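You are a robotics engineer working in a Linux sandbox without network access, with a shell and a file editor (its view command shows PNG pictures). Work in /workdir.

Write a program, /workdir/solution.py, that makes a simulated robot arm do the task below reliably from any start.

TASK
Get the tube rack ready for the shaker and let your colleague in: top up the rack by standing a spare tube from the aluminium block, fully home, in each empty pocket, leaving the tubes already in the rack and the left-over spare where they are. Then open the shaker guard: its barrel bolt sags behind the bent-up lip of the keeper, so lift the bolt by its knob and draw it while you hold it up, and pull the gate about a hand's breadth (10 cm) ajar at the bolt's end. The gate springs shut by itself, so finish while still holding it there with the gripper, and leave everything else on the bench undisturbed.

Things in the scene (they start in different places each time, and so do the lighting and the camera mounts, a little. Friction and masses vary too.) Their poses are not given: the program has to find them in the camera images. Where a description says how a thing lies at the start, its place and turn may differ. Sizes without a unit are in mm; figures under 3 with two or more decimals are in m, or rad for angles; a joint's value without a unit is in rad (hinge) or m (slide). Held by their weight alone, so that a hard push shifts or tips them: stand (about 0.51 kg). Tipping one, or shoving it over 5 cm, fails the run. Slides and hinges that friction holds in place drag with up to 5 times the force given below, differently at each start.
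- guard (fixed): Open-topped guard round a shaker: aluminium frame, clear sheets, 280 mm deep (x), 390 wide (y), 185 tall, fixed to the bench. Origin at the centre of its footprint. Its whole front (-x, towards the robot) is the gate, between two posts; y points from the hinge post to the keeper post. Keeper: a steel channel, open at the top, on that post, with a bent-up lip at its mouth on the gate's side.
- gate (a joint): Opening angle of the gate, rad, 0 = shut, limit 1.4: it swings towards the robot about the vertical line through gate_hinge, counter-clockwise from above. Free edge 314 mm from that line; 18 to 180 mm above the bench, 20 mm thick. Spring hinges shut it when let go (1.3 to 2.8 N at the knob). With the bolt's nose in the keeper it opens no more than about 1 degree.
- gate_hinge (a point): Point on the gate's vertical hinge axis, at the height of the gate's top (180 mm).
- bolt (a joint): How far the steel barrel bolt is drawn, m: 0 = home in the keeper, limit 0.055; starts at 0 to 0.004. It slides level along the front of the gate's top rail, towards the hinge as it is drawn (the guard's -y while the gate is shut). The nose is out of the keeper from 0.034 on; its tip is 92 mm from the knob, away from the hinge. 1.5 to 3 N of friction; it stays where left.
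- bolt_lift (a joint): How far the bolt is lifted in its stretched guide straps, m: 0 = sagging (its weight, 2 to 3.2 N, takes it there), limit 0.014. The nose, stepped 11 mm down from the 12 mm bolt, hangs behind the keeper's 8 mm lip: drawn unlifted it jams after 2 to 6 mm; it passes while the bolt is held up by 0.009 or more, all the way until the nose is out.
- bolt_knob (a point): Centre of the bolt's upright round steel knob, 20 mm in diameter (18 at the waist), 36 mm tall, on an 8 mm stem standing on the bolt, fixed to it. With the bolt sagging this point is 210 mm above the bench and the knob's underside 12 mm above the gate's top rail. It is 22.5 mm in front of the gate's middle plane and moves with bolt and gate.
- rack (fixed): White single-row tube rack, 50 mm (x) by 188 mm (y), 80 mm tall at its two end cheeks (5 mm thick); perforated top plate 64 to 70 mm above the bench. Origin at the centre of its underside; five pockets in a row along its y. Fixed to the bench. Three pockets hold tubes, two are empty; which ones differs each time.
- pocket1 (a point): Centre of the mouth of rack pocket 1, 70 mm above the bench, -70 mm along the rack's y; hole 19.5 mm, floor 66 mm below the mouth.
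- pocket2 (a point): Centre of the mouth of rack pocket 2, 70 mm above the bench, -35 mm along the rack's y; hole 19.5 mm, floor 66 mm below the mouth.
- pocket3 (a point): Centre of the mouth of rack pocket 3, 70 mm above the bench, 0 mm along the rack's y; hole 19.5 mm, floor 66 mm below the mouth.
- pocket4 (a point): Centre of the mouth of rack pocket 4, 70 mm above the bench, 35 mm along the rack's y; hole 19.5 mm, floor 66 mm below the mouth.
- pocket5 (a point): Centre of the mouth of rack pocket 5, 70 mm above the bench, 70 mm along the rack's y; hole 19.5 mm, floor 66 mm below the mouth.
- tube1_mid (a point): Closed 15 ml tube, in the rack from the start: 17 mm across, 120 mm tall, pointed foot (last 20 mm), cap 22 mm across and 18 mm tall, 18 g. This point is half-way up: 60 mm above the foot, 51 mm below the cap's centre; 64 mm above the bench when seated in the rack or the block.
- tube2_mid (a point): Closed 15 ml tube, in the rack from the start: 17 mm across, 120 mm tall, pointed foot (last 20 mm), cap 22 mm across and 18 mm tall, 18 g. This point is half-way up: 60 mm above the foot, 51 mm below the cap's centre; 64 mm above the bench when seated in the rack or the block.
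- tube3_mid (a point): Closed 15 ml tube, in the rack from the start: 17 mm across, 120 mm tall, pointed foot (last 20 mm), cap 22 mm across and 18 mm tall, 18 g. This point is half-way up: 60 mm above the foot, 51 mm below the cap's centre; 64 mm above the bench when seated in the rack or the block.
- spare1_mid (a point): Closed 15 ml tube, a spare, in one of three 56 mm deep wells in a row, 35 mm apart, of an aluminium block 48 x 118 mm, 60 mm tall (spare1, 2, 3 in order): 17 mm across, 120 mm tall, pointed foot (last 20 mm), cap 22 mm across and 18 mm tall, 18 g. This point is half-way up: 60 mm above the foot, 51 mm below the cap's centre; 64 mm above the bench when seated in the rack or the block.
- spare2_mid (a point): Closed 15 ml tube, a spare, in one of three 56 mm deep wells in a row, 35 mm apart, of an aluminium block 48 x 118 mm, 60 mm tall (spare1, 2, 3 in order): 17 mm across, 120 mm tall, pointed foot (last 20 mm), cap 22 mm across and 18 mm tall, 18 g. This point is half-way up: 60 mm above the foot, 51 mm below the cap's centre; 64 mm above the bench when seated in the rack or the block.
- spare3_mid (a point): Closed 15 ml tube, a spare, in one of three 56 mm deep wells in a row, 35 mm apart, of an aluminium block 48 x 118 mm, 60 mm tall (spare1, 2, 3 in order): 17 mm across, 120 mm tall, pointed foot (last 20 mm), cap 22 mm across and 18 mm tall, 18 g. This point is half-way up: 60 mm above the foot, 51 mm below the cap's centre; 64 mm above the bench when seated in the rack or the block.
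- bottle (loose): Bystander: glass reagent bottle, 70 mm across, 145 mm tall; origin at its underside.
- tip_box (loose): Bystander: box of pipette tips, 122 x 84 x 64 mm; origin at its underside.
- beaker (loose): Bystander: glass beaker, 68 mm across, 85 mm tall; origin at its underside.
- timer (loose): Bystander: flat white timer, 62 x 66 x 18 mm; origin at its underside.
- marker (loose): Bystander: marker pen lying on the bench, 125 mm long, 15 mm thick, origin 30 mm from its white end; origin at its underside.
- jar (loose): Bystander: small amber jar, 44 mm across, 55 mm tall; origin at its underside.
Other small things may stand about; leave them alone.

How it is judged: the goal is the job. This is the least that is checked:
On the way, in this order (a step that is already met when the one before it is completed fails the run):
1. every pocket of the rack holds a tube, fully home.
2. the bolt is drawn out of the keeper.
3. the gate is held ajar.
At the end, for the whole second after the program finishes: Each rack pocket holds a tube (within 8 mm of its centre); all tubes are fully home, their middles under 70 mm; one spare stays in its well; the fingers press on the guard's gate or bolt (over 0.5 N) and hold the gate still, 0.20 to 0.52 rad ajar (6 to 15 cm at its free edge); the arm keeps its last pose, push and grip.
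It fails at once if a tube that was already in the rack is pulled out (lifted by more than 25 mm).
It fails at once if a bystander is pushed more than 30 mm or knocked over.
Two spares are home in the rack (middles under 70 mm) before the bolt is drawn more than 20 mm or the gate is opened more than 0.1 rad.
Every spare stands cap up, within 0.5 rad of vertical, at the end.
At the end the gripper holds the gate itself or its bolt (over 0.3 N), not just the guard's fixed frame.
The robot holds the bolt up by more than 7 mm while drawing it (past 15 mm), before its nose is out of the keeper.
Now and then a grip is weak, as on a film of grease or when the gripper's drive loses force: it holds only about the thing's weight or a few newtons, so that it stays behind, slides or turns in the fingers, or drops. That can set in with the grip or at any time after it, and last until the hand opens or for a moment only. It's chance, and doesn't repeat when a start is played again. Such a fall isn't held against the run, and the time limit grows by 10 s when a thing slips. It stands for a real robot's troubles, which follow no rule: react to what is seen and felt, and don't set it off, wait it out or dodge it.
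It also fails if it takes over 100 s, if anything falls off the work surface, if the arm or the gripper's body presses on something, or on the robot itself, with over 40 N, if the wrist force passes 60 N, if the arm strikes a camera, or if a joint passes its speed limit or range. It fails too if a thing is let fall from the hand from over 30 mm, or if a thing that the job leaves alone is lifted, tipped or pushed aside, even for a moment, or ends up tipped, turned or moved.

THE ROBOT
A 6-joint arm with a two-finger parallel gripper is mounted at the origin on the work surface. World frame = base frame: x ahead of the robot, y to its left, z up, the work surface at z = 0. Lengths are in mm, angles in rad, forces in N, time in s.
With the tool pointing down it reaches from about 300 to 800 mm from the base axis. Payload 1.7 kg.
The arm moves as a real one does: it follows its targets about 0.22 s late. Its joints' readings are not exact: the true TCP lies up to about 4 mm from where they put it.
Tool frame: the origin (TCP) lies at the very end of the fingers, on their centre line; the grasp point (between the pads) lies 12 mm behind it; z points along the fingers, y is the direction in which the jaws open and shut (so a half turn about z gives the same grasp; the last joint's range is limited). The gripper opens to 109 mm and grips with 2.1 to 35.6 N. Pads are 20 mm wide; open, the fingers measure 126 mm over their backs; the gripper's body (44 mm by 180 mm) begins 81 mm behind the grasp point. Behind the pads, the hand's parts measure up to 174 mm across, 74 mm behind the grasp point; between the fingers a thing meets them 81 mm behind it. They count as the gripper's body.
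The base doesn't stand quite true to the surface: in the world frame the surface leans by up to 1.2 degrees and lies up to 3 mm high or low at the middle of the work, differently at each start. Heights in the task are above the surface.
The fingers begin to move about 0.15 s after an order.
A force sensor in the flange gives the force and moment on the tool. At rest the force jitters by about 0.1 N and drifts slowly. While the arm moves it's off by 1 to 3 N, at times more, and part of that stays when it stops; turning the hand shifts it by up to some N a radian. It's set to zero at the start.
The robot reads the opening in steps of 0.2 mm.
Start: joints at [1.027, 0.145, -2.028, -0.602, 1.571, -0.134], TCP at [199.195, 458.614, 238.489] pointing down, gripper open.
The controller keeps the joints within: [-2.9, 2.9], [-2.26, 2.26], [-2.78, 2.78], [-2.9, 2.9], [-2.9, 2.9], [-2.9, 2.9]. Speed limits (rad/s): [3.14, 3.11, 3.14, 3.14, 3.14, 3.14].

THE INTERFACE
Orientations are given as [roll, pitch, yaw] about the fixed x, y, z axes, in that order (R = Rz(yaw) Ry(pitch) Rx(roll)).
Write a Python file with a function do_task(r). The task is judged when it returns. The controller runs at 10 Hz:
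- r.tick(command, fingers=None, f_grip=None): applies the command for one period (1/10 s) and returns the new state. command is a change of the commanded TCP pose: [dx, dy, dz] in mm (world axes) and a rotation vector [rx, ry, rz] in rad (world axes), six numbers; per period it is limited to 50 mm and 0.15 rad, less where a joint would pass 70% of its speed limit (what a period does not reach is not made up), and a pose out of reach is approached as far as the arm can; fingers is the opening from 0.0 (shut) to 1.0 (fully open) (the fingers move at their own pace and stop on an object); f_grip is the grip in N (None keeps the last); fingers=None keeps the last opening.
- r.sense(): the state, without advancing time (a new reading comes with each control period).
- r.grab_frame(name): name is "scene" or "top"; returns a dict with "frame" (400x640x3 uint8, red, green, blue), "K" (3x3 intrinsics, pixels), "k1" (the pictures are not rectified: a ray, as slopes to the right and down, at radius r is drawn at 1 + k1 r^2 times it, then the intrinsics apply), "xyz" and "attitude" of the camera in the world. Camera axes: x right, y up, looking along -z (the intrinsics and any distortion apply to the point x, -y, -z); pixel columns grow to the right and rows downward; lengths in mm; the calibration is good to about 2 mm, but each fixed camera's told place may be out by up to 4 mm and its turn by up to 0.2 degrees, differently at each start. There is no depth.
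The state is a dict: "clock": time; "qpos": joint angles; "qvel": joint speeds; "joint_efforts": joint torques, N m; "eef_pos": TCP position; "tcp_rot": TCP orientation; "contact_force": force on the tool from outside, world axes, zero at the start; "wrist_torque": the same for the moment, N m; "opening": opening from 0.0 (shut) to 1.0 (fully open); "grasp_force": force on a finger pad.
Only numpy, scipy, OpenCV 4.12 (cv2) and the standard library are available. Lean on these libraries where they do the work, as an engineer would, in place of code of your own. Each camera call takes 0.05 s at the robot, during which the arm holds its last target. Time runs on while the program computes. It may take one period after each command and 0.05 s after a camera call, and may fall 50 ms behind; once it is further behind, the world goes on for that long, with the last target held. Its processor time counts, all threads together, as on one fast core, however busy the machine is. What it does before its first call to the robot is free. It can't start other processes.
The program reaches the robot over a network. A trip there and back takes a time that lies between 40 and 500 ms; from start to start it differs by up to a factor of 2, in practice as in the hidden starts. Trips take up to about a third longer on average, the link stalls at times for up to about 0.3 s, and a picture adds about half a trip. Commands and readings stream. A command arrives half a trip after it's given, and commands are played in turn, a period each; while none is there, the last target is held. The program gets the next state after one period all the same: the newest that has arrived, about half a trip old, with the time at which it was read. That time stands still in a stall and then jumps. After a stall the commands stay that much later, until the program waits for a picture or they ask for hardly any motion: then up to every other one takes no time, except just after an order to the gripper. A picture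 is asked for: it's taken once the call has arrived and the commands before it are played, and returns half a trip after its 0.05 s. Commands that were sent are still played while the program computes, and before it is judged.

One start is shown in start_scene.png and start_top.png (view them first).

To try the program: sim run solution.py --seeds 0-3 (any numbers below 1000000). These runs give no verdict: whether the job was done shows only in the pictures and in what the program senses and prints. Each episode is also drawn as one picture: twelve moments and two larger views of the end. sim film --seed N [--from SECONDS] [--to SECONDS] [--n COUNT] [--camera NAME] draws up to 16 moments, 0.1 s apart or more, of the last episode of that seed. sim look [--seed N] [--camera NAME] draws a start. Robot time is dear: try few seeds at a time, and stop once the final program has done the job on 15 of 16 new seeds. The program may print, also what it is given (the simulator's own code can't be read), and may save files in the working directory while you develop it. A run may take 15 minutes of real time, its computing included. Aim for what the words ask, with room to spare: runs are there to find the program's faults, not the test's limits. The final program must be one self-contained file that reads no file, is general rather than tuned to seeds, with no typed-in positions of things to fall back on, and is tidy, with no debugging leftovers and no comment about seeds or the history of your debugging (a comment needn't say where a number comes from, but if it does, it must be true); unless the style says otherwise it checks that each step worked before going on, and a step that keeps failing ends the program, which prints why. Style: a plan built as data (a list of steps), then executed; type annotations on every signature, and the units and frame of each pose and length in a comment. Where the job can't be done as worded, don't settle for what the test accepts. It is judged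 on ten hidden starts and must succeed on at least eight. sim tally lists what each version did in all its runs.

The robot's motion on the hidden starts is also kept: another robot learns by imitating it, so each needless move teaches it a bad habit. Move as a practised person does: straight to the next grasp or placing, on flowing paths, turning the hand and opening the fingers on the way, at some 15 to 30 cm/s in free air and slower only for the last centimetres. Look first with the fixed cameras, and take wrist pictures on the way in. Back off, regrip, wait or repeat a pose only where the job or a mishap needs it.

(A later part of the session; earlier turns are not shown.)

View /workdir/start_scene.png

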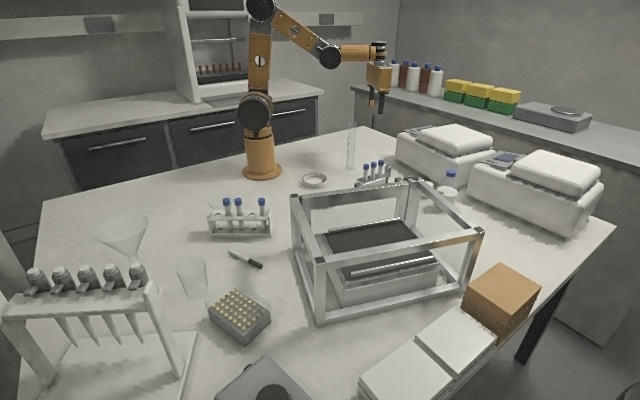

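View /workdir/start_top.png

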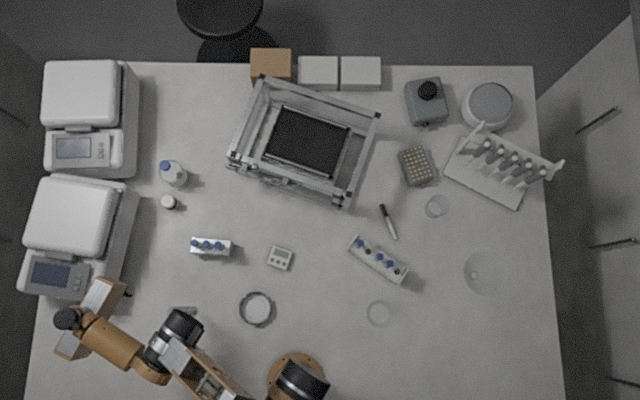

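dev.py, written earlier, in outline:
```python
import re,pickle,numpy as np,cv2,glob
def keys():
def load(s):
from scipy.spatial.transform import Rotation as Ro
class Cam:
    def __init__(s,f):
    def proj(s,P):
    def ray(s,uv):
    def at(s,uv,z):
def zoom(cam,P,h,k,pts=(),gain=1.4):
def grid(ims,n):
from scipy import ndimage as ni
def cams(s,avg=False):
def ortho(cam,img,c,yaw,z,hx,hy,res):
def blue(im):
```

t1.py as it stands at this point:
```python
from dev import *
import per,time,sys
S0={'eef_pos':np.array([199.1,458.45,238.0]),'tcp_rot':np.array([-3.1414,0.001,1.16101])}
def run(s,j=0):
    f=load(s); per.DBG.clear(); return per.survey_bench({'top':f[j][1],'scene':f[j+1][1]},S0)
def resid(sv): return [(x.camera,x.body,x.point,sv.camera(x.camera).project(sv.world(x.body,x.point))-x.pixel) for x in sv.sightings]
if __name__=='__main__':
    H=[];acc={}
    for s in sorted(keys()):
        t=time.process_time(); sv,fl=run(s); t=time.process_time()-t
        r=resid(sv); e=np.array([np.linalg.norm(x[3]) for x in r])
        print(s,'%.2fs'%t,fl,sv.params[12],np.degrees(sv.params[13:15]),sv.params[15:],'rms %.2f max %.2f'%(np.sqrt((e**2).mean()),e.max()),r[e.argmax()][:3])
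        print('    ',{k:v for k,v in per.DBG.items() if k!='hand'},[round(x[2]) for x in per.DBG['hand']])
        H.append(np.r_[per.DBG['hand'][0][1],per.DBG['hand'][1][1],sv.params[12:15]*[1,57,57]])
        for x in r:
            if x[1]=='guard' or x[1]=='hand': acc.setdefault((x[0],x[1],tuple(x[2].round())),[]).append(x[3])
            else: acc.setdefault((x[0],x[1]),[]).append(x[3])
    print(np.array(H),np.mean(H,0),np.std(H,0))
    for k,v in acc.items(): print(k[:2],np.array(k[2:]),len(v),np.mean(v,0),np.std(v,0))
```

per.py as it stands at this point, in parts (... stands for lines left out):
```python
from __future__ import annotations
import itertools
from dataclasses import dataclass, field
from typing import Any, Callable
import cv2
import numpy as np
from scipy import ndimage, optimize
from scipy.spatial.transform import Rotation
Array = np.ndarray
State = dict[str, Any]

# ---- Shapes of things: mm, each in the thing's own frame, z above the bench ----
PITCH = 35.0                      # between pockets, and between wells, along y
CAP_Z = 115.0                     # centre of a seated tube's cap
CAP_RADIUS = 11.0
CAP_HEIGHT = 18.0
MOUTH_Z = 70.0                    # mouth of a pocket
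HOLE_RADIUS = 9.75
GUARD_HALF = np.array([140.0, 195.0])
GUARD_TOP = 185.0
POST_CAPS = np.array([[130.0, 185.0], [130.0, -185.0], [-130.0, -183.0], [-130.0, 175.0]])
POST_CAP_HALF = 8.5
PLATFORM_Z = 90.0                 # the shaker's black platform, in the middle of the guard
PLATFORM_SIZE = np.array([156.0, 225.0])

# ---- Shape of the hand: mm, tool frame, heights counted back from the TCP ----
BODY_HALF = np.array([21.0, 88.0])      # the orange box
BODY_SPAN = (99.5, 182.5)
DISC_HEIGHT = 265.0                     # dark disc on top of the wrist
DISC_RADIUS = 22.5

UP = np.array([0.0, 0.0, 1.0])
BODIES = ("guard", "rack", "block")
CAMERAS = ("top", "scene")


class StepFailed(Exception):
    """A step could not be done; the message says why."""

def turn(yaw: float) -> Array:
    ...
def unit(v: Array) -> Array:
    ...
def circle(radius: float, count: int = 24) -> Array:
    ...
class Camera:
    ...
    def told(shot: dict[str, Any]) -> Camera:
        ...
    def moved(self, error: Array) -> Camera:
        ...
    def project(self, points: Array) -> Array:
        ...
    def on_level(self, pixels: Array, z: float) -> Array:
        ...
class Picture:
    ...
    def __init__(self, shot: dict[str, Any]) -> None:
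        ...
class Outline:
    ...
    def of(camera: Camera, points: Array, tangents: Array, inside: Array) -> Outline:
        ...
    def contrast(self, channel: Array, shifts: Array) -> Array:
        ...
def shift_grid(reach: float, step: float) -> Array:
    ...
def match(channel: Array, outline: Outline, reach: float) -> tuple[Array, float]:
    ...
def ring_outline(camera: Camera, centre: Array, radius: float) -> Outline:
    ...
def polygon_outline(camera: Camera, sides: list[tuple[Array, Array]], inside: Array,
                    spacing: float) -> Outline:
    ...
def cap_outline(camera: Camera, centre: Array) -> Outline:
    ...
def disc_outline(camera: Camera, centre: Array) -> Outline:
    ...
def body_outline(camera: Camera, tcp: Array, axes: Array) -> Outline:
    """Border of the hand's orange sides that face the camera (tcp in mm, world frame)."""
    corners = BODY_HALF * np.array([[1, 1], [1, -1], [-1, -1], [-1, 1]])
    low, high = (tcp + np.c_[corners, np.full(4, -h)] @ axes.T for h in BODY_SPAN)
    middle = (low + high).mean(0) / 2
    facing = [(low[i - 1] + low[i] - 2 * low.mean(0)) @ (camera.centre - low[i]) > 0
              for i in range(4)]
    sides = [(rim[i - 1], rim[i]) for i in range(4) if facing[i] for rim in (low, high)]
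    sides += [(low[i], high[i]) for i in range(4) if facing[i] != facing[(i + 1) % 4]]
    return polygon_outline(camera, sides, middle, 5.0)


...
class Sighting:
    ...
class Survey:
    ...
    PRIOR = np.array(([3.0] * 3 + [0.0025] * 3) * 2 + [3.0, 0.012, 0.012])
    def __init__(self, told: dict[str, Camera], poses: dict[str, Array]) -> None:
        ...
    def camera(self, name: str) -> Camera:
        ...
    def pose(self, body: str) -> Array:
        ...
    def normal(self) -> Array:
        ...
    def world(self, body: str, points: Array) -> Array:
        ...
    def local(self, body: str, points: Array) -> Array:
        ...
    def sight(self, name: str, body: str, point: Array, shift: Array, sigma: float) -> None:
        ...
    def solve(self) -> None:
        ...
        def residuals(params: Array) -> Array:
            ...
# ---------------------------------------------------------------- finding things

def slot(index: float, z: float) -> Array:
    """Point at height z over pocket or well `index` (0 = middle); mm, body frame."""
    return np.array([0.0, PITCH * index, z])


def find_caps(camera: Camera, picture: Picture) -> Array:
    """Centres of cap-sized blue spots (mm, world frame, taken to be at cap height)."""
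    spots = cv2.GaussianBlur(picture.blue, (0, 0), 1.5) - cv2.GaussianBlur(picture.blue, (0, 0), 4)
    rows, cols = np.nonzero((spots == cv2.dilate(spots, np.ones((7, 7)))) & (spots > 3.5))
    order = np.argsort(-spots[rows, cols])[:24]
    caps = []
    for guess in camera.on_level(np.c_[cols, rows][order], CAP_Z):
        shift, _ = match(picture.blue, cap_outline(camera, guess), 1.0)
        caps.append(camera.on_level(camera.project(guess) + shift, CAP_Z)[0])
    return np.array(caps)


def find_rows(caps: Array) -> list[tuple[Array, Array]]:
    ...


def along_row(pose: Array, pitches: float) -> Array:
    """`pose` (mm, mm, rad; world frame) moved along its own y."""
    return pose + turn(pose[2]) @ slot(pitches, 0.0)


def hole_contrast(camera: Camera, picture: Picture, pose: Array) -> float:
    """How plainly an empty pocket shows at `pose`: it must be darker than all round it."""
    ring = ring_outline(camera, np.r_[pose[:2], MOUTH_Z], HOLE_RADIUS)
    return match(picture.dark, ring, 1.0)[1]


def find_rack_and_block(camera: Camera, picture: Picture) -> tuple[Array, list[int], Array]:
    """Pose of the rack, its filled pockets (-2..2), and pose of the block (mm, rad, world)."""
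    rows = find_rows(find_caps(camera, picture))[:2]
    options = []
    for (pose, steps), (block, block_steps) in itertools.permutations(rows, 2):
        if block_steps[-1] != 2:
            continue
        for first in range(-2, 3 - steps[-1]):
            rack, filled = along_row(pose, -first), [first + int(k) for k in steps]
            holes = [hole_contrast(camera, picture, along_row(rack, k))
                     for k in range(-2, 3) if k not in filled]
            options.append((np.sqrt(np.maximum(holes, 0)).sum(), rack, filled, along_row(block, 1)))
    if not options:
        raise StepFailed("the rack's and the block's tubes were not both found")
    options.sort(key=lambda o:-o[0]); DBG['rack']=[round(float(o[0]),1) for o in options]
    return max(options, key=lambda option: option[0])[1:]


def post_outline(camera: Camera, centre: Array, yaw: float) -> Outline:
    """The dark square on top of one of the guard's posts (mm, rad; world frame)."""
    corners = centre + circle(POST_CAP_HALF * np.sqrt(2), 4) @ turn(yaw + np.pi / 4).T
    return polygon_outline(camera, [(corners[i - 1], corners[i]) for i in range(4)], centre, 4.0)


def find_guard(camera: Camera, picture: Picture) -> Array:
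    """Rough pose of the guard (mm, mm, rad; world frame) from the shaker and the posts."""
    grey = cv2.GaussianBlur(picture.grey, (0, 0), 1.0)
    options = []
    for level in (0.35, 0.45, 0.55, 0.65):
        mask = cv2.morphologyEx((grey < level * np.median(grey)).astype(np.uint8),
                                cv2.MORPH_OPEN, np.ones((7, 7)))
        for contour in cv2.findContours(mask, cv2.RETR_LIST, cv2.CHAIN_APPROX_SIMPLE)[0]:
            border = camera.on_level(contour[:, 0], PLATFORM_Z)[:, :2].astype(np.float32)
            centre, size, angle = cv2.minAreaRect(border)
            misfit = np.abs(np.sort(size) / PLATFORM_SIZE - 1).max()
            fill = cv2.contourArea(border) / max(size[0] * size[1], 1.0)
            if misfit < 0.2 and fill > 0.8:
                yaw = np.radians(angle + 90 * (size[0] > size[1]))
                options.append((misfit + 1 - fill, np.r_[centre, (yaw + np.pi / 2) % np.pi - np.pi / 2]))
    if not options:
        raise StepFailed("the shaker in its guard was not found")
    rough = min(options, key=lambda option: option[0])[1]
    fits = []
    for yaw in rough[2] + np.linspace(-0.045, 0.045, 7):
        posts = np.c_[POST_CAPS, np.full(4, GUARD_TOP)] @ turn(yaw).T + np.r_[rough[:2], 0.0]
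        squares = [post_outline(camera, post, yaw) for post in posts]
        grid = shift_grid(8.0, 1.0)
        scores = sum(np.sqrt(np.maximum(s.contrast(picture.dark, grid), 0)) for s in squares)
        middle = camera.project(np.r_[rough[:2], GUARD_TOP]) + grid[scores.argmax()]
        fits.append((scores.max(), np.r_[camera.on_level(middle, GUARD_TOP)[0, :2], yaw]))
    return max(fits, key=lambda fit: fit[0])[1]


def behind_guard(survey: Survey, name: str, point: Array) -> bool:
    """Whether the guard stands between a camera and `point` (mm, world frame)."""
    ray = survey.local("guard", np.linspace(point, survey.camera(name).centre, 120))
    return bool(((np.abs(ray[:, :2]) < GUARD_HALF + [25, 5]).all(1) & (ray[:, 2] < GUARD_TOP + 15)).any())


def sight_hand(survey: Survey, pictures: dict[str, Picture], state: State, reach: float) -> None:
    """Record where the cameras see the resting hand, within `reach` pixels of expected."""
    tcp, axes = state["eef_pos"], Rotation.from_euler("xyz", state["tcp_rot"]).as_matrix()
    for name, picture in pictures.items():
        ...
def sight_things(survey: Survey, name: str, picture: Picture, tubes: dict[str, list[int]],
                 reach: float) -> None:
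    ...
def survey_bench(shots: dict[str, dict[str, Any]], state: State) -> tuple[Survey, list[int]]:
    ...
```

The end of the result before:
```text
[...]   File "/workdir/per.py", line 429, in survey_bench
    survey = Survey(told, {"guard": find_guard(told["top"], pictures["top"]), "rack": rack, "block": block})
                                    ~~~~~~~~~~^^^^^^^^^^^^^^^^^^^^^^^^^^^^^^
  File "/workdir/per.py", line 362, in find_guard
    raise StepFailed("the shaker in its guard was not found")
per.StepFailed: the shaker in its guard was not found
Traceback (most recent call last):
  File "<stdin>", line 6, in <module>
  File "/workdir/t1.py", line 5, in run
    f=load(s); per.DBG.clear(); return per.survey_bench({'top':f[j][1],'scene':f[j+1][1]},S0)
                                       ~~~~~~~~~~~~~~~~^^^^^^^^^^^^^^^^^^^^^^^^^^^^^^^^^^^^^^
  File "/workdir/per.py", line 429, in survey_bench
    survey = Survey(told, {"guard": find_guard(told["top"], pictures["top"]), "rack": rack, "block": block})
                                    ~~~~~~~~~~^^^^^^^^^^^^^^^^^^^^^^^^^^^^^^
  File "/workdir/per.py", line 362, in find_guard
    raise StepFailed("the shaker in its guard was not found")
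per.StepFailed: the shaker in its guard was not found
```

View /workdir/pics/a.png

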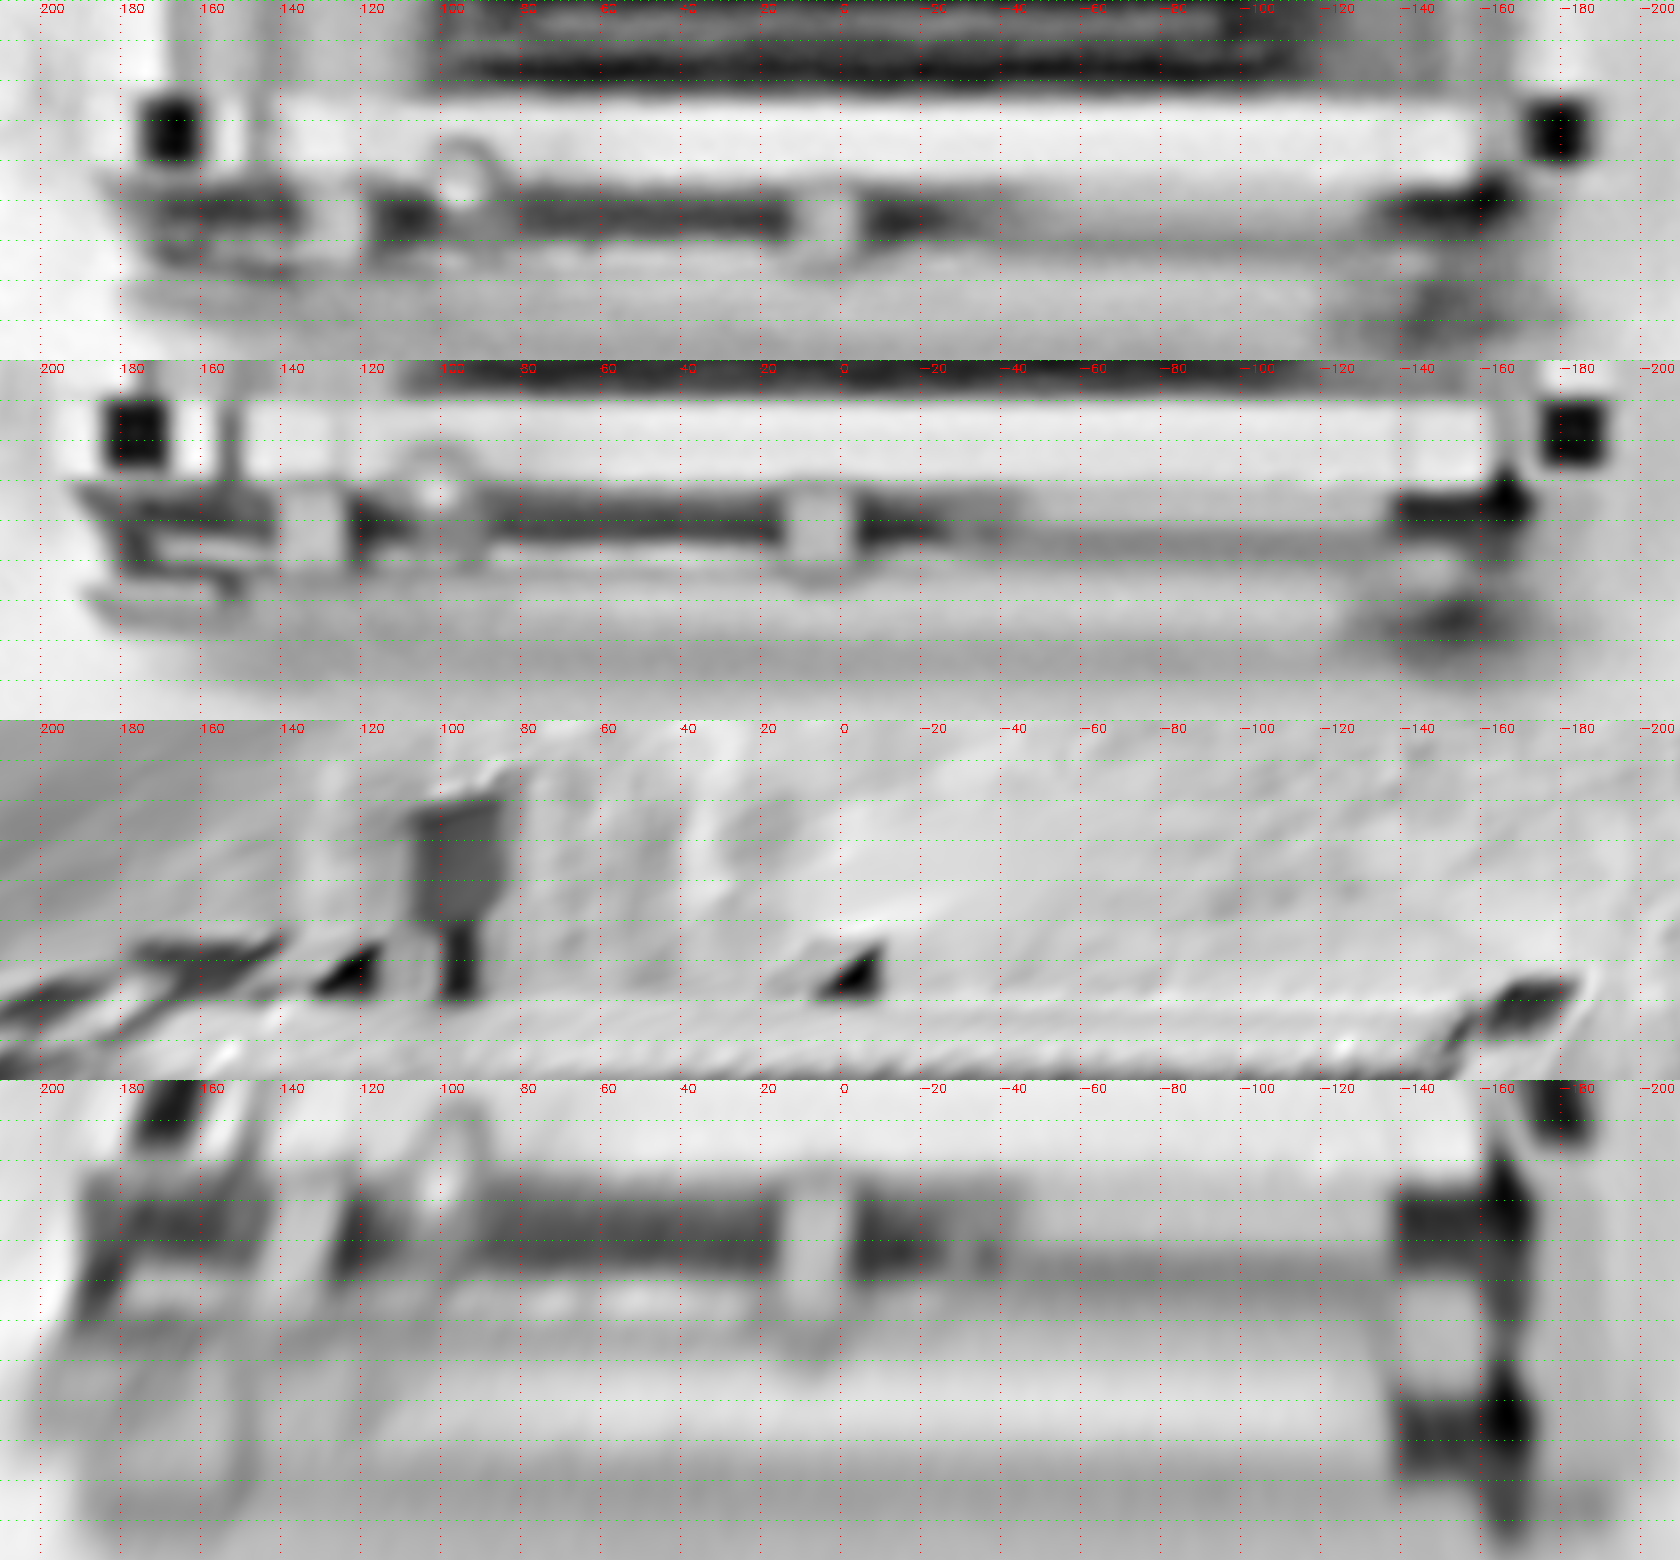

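```bash
cd /workdir; python3 - <<'E'
from dev import *
cv2.imwrite('pics/a.png',grid([load(s)[0][1]['frame'][40:340,110:490,::-1] for s in range(15,40)],5))
E
```

View /workdir/pics/a.png

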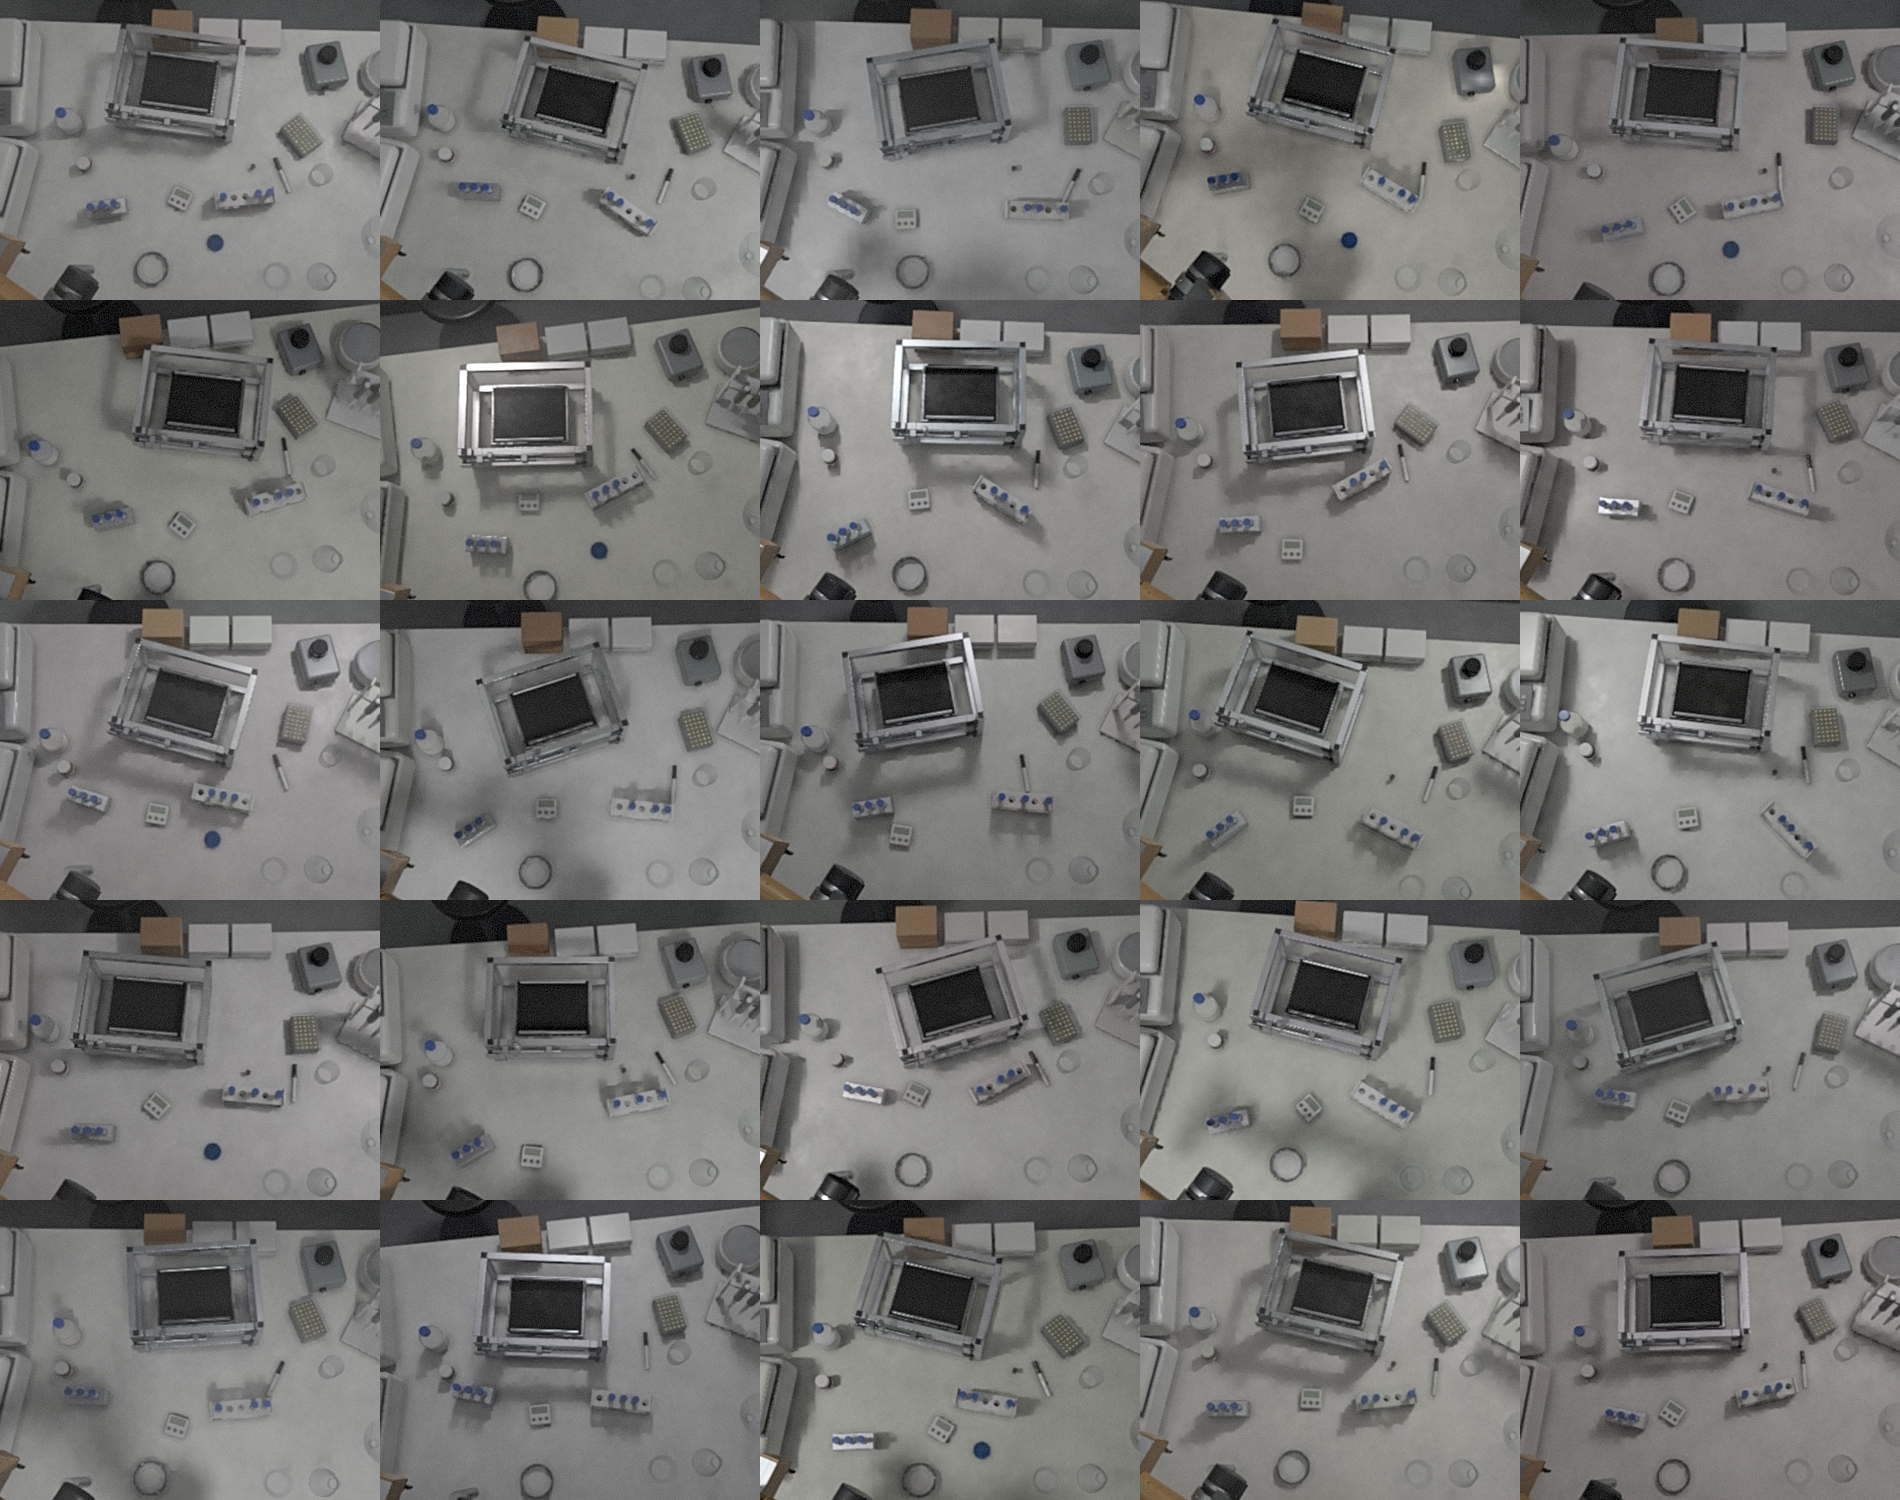

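```bash
cd /workdir; python3 - <<'E'
s=open('per.py').read()
a=s.index("def find_guard"); b=s.index("def behind_guard")
s=s[:a]+'''def find_guard(camera: Camera, picture: Picture) -> Array:
    """Pose of the guard (mm, mm, rad; world frame) from the dark squares on its four posts."""
    spots = spot_map(picture.dark, 1.5)
    nearby = cv2.dilate(spots, np.ones((5, 5)))
    found = camera.on_level(strongest(spots, 150), GUARD_TOP)
    posts = np.c_[POST_CAPS - POST_CAPS[2], np.zeros(4)]      # from the hinge post
    options = []
    spans = np.linalg.norm(found[:, None] - found, axis=-1)
    for hinge, keeper in np.argwhere(np.abs(spans - posts[3, 1]) < 8):
        along = found[keeper] - found[hinge]
        yaw = np.arctan2(-along[0], along[1])
        if turn(yaw)[:, 0] @ unit(found[hinge] + found[keeper]) > 0.5:      # gate faces the robot
            origin = (found[hinge] + found[keeper]) / 2 - turn(yaw) @ np.r_[POST_CAPS[2:].mean(0), 0.0]
            pixels = camera.project(origin + np.c_[POST_CAPS, np.zeros(4)] @ turn(yaw).T)
            strength = ndimage.map_coordinates(nearby, pixels.T[::-1], order=0)
            options.append((np.log(np.clip(strength, 1, 25)).sum(), np.r_[origin[:2], yaw]))
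    options.sort(key=lambda o:-o[0])
    fits = []
    for _, pose in sorted(options, key=lambda option: -option[0])[:12]:
        centres = np.c_[POST_CAPS, np.full(4, GUARD_TOP)] @ turn(pose[2]).T + np.r_[pose[:2], 0.0]
        contrasts = [match(picture.dark, post_outline(camera, c, pose[2]), 2.0)[1] for c in centres]
        platform = np.r_[pose[:2], PLATFORM_Z]
        corners = platform + np.c_[PLATFORM_HALF * SQUARE, np.zeros(4)] @ turn(pose[2]).T
        sides = [(corners[i - 1], corners[i]) for i in range(4)]
        contrasts.append(match(picture.dark, polygon_outline(camera, sides, platform, 15.0), 2.0)[1])
        fits.append((np.log(np.maximum(contrasts, 1)).mean(), pose))
    fits.sort(key=lambda o:-o[0]); DBG['guard']=[round(float(np.exp(f[0]))) for f in fits[:3]]
    score, pose = max(fits, key=lambda fit: fit[0], default=(0.0, None))
    if score < np.log(20):
        raise StepFailed("the guard's posts were not found")
    return pose


'''+s[b:]
s=s.replace("PLATFORM_SIZE = np.array([156.0, 225.0])","PLATFORM_HALF = np.array([78.0, 112.0])")
s=s.replace("BODIES = (","SQUARE = np.array([[1, 1], [1, -1], [-1, -1], [-1, 1]])\nBODIES = (")
s=s.replace("BODY_HALF * np.array([[1, 1], [1, -1], [-1, -1], [-1, 1]])","BODY_HALF * SQUARE")
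a=s.index("def find_caps"); b=s.index("        shift, _ = match(picture.blue, cap_outline")
s=s[:a]+'''def spot_map(channel: Array, size: float) -> Array:
    """Response of `channel` to small spots; `size` is in pixels."""
    return cv2.GaussianBlur(channel, (0, 0), size) - cv2.GaussianBlur(channel, (0, 0), 2.5 * size)


def strongest(spots: Array, count: int) -> Array:
    """Pixels of the strongest peaks of a spot map, best first."""
    rows, cols = np.nonzero(spots == cv2.dilate(spots, np.ones((7, 7))))
    return np.c_[cols, rows][np.argsort(-spots[rows, cols])[:count]]


def find_caps(camera: Camera, picture: Picture) -> Array:
    """Centres of the bluest cap-sized spots (mm, world frame, taken to be at cap height)."""
    caps = []
    for guess in camera.on_level(strongest(spot_map(picture.blue, 1.5), 16), CAP_Z):
'''+s[b:]
a=s.index("def hole_contrast"); b=s.index("def find_rack_and_block")
s=s[:a]+'''def pocket_evidence(camera: Camera, picture: Picture, pose: Array) -> float:
    """How plainly an empty pocket shows at `pose` (mm, rad; world frame).

    It is a round spot darker than the plate on every side, between the plate's two edges.
    """
    mouth, axes = np.r_[pose[:2], MOUTH_Z], turn(pose[2])
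    ring = ring_outline(camera, mouth, HOLE_RADIUS)
    quarters = [Outline(ring.pixels[part], ring.normals[part]).contrast(picture.dark, shift_grid(1.0, 0.5))
                for part in np.split(np.arange(len(ring.pixels)), 4)]
    hole = np.sqrt(np.maximum(quarters, 0)).mean(0).max()
    edges = 0.0
    for x in (-RACK_HALF_WIDTH, RACK_HALF_WIDTH):
        side = (mouth + axes @ [x, -20, 0], mouth + axes @ [x, 20, 0])
        edge = polygon_outline(camera, [side], mouth, 3.0)
        edges += np.sqrt(np.abs(edge.contrast(picture.dark, shift_grid(1.0, 1.0))).max())
    DBG.setdefault('pe',[]).append((round(float(hole),1),round(float(edges),1)))
    return float(hole + 0.4 * edges)


'''+s[b:]
s=s.replace("hole_contrast(","pocket_evidence(").replace("np.sqrt(np.maximum(holes, 0)).sum()","sum(holes)").replace("HOLE_RADIUS = 9.75","HOLE_RADIUS = 9.75\nRACK_HALF_WIDTH = 25.0")
open('per.py','w').write(s)
E
cat > t4.py <<'E'
from t1 import *
ims=[]
for s in sorted(keys()):
  for j in (2,0):
    t=time.process_time(); sv,fl=run(s,j); t=time.process_time()-t
    if j==2: k=[sv.world('rack',per.slot(k,70)) for k in range(-2,3) if k not in fl]+[sv.world('block',per.slot(-1,70))]
  k2=[sv.world('rack',per.slot(k,70)) for k in range(-2,3) if k not in fl]+[sv.world('block',per.slot(-1,70))]
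  cl=[]
  for b,ks in (('rack',range(-2,3)),('block',(-1,0))):
    P=np.array([per.slot(k,0)+[90,y,0] for k in ks for y in (-22,22)]); q=np.abs(sv.local('guard',sv.world(b,P))[:,:2])-[165,195]
    cl.append(round(np.linalg.norm(np.maximum(q,0),axis=1).min()))
  e=np.array([np.linalg.norm(x[3]) for x in resid(sv)])
  print(s,'%.2f'%t,fl,per.DBG['guard'],per.DBG['rack'][:2],per.DBG['pe'][:4],'clear',cl,'rep %.1f'%np.abs(np.array(k)-k2).max(),'rms %.2f'%np.sqrt((e**2).mean()),[round(x[2]) for x in per.DBG['hand']],'%.1f'%sv.params[12])
  c=Cam(load(s)[0][1]); cc=sv.camera('top'); c.c=cc.centre;c.R=cc.axes
  ims.append(zoom(c,sv.world('rack',[0,0,70]),45,2.6,k2[:2]))
cv2.imwrite('pics/a.png',grid(ims,8))
E
python3 t4.py
```

View /workdir/pics/a.png

```text
0 0.15 [0, 1, 2] [61, 23, 21] [19.7, 12.4] [(1.8, 3.6), (1.0, 2.4), (6.6, 6.3), (1.8, 3.6)] clear [72, 146] rep 0.6 rms 0.63 [50, 12] 6.0
1 0.11 [-2, 0, 2] [65, 16, 16] [21.2] [(7.2, 9.2), (6.8, 8.8)] clear [76, 92] rep 0.7 rms 0.23 [84, 16] 0.6
2 0.11 [-2, 0, 2] [62, 30, 19] [17.1] [(4.8, 9.9), (5.3, 7.6)] clear [81, 17] rep 0.3 rms 0.22 [67, 14] 2.0
3 0.11 [-2, -1, 1] [59, 19, 18] [18.0, 13.2] [(4.2, 11.1), (5.3, 10.2), (2.7, 4.6), (4.2, 11.1)] clear [34, 81] rep 1.1 rms 0.31 [52, 18] 0.7
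4 0.13 [-1, 0, 2] [61, 18, 18] [14.9, 11.0] [(4.6, 7.0), (2.0, 3.8), (4.3, 8.0), (4.6, 7.0)] clear [90, 159] rep 0.4 rms 0.37 [95, 18] 4.0
5 0.12 [-2, -1, 1] [65, 18, 18] [18.3, 11.9] [(6.1, 5.8), (7.1, 6.8), (1.9, 4.0), (6.1, 5.8)] clear [53, 77] rep 0.4 rms 0.22 [55, 14] 2.1
6 0.12 [-2, 0, 1] [57, 15, 14] [16.7, 9.6] [(4.9, 6.3), (5.9, 8.2), (0.7, 3.5), (4.9, 6.3)] clear [1, 82] rep 0.7 rms 0.24 [94, 16] 4.2
7 0.11 [-2, 1, 2] [61, 20, 19] [22.8] [(6.5, 12.6), (6.2, 12.4)] clear [27, 39] rep 0.4 rms 0.20 [61, 15] 4.6
8 0.12 [-2, -1, 0] [72, 20, 19] [17.3, 10.7] [(5.0, 5.6), (7.2, 6.8), (1.2, 5.7), (5.0, 5.6)] clear [41, 18] rep 1.1 rms 0.18 [68, 15] 2.0
9 0.13 [-2, -1, 1] [65, 15, 14] [17.6, 13.5] [(5.1, 8.5), (5.9, 8.2), (3.4, 4.1), (5.1, 8.5)] clear [72, 98] rep 1.0 rms 0.24 [66, 17] 0.8
10 0.12 [-2, -1, 1] [60, 14, 13] [19.8, 13.3] [(6.3, 7.1), (7.1, 8.9), (2.3, 4.5), (6.3, 7.1)] clear [51, 73] rep 1.2 rms 0.30 [72, 12] 3.7
11 0.10 [-2, -1, 1] [60, 17, 16] [16.7, 10.8] [(4.7, 10.0), (4.6, 8.4), (0.8, 3.2), (4.7, 10.0)] clear [168, 200] rep 0.6 rms 0.20 [90, 22] -1.1
12 0.11 [-2, 0, 1] [64, 17, 16] [17.7, 11.8] [(5.6, 7.8), (5.9, 7.5), (1.9, 3.0), (5.6, 7.8)] clear [76, 125] rep 0.4 rms 0.23 [86, 23] 1.6
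13 0.13 [-2, -1, 0] [56, 14, 11] [19.6, 12.6] [(6.3, 8.5), (6.5, 8.5), (1.7, 2.9), (6.3, 8.5)] clear [78, 81] rep 0.8 rms 0.32 [71, 11] 3.0
14 0.12 [-2, -1, 0] [64, 24, 23] [18.0, 11.5] [(6.0, 7.7), (5.6, 8.2), (1.0, 3.4), (6.0, 7.7)] clear [57, 90] rep 0.4 rms 0.25 [68, 15] 2.7
15 0.11 [-2, -1, 2] [46, 14, 13] [17.7] [(5.8, 7.9), (6.1, 6.6)] clear [78, 147] rep 0.4 rms 0.22 [62, 21] 0.8
16 0.11 [-2, 1, 2] [56, 16, 15] [19.5] [(5.5, 7.7), (6.9, 10.1)] clear [11, 80] rep 0.8 rms 0.20 [76, 21] 3.8
17 0.11 [-2, 0, 1] [47, 16, 16] [18.2, 13.0] [(6.3, 6.5), (6.9, 6.0), (1.7, 6.3), (6.3, 6.5)] clear [110, 78] rep 0.9 rms 0.25 [51, 13] 3.6
18 0.12 [-2, -1, 1] [60, 18, 17] [16.5, 10.2] [(4.7, 7.6), (5.5, 8.3), (1.2, 3.2), (4.7, 7.6)] clear [29, 99] rep 1.5 rms 0.34 [96, 13] 3.2
19 0.12 [-2, 0, 2] [52, 14, 14] [18.8] [(6.7, 6.9), (6.7, 6.7)] clear [75, 159] rep 0.5 rms 0.28 [62, 20] 3.0
20 0.12 [-1, 0, 2] [51, 25, 20] [17.9, 15.3] [(5.2, 10.4), (3.7, 5.6), (5.5, 7.8), (5.2, 10.4)] clear [24, 117] rep 0.8 rms 0.17 [74, 21] 3.1
21 0.14 [0, 1, 2] [51, 15, 13] [17.9, 13.2] [(1.7, 6.5), (0.9, 3.6), (5.6, 8.5), (1.7, 6.5)] clear [0, 127] rep 1.3 rms 0.24 [59, 16] 2.8
22 0.12 [-2, 0, 1] [64, 28, 20] [20.1, 11.8] [(5.4, 5.8), (7.5, 12.2), (2.4, 4.1), (5.4, 5.8)] clear [30, 204] rep 0.7 rms 0.21 [66, 14] 0.6
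23 0.13 [-2, 0, 1] [61, 19, 17] [21.5, 12.6] [(6.0, 10.1), (6.6, 12.4), (1.5, 2.9), (6.0, 10.1)] clear [0, 82] rep 0.5 rms 0.16 [57, 16] 3.3
24 0.13 [-2, 0, 2] [63, 19, 16] [21.1] [(7.4, 7.6), (7.6, 7.6)] clear [27, 107] rep 0.5 rms 0.33 [69, 17] 2.5
25 0.12 [-1, 0, 1] [53, 16, 14] [20.8, 17.6] [(7.6, 11.8), (3.2, 5.2), (5.2, 8.4), (7.6, 11.8)] clear [0, 109] rep 1.0 rms 0.23 [54, 20] 1.5
26 0.11 [-2, -1, 1] [64, 19, 14] [17.0, 10.8] [(5.0, 7.4), (5.7, 8.3), (1.5, 3.3), (5.0, 7.4)] clear [90, 123] rep 1.2 rms 0.21 [89, 20] -1.4
27 0.12 [-2, 0, 2] [57, 22, 21] [17.3] [(6.0, 7.0), (5.9, 6.7)] clear [112, 68] rep 0.4 rms 0.21 [63, 18] 4.8
28 0.13 [-2, -1, 1] [58, 16, 15] [19.7, 12.8] [(6.3, 9.0), (6.4, 8.6), (1.8, 2.8), (6.3, 9.0)] clear [145, 186] rep 1.5 rms 0.23 [62, 18] 3.6
29 0.13 [-2, 0, 1] [64, 27, 19] [18.6, 13.5] [(7.2, 5.5), (6.8, 6.0), (2.3, 4.5), (7.2, 5.5)] clear [115, 197] rep 0.7 rms 0.23 [72, 18] 0.4
30 0.13 [-2, 0, 2] [52, 18, 15] [19.3] [(7.1, 8.5), (5.7, 7.7)] clear [69, 131] rep 0.9 rms 0.25 [77, 20] 0.7
31 0.13 [-2, 0, 2] [59, 19, 14] [17.1] [(4.9, 9.7), (4.5, 9.6)] clear [46, 166] rep 0.6 rms 0.23 [85, 19] 2.9
32 0.13 [-1, 0, 2] [67, 19, 16] [18.9, 13.0] [(6.4, 7.0), (2.0, 4.4), (6.9, 7.0), (6.4, 7.0)] clear [0, 53] rep 0.4 rms 0.21 [64, 14] 3.9
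33 0.14 [-2, -1, 0] [73, 16, 16] [17.9, 13.3] [(5.1, 8.5), (6.0, 8.6), (2.8, 4.8), (5.1, 8.5)] clear [0, 172] rep 0.5 rms 0.26 [68, 12] 1.6
34 0.12 [-1, 1, 2] [54, 16, 15] [16.5, 11.2] [(5.1, 5.7), (2.6, 3.0), (6.2, 7.4), (5.1, 5.7)] clear [38, 0] rep 0.6 rms 0.21 [62, 17] 1.1
35 0.13 [-2, -1, 2] [48, 12, 11] [13.8] [(3.8, 6.7), (4.7, 6.8)] clear [95, 97] rep 0.5 rms 0.23 [77, 20] 3.4
36 0.13 [-1, 0, 1] [58, 20, 16] [19.1, 16.4] [(7.3, 10.3), (3.2, 4.3), (5.3, 5.8), (7.3, 10.3)] clear [14, 14] rep 0.3 rms 0.23 [61, 17] 3.0
37 0.11 [-2, 1, 2] [56, 19, 16] [18.7] [(7.0, 8.2), (5.8, 6.5)] clear [23, 217] rep 0.4 rms 0.18 [56, 11] -1.3
38 0.12 [-2, 1, 2] [48, 16, 14] [17.3] [(5.9, 7.6), (5.7, 6.7)] clear [33, 154] rep 2.4 rms 0.24 [59, 22] 0.8
39 0.12 [-1, 0, 2] [57, 18, 16] [19.5, 14.9] [(5.6, 8.0), (4.2, 4.7), (7.3, 8.7), (5.6, 8.0)] clear [43, 96] rep 0.6 rms 0.23 [63, 18] 4.4
```

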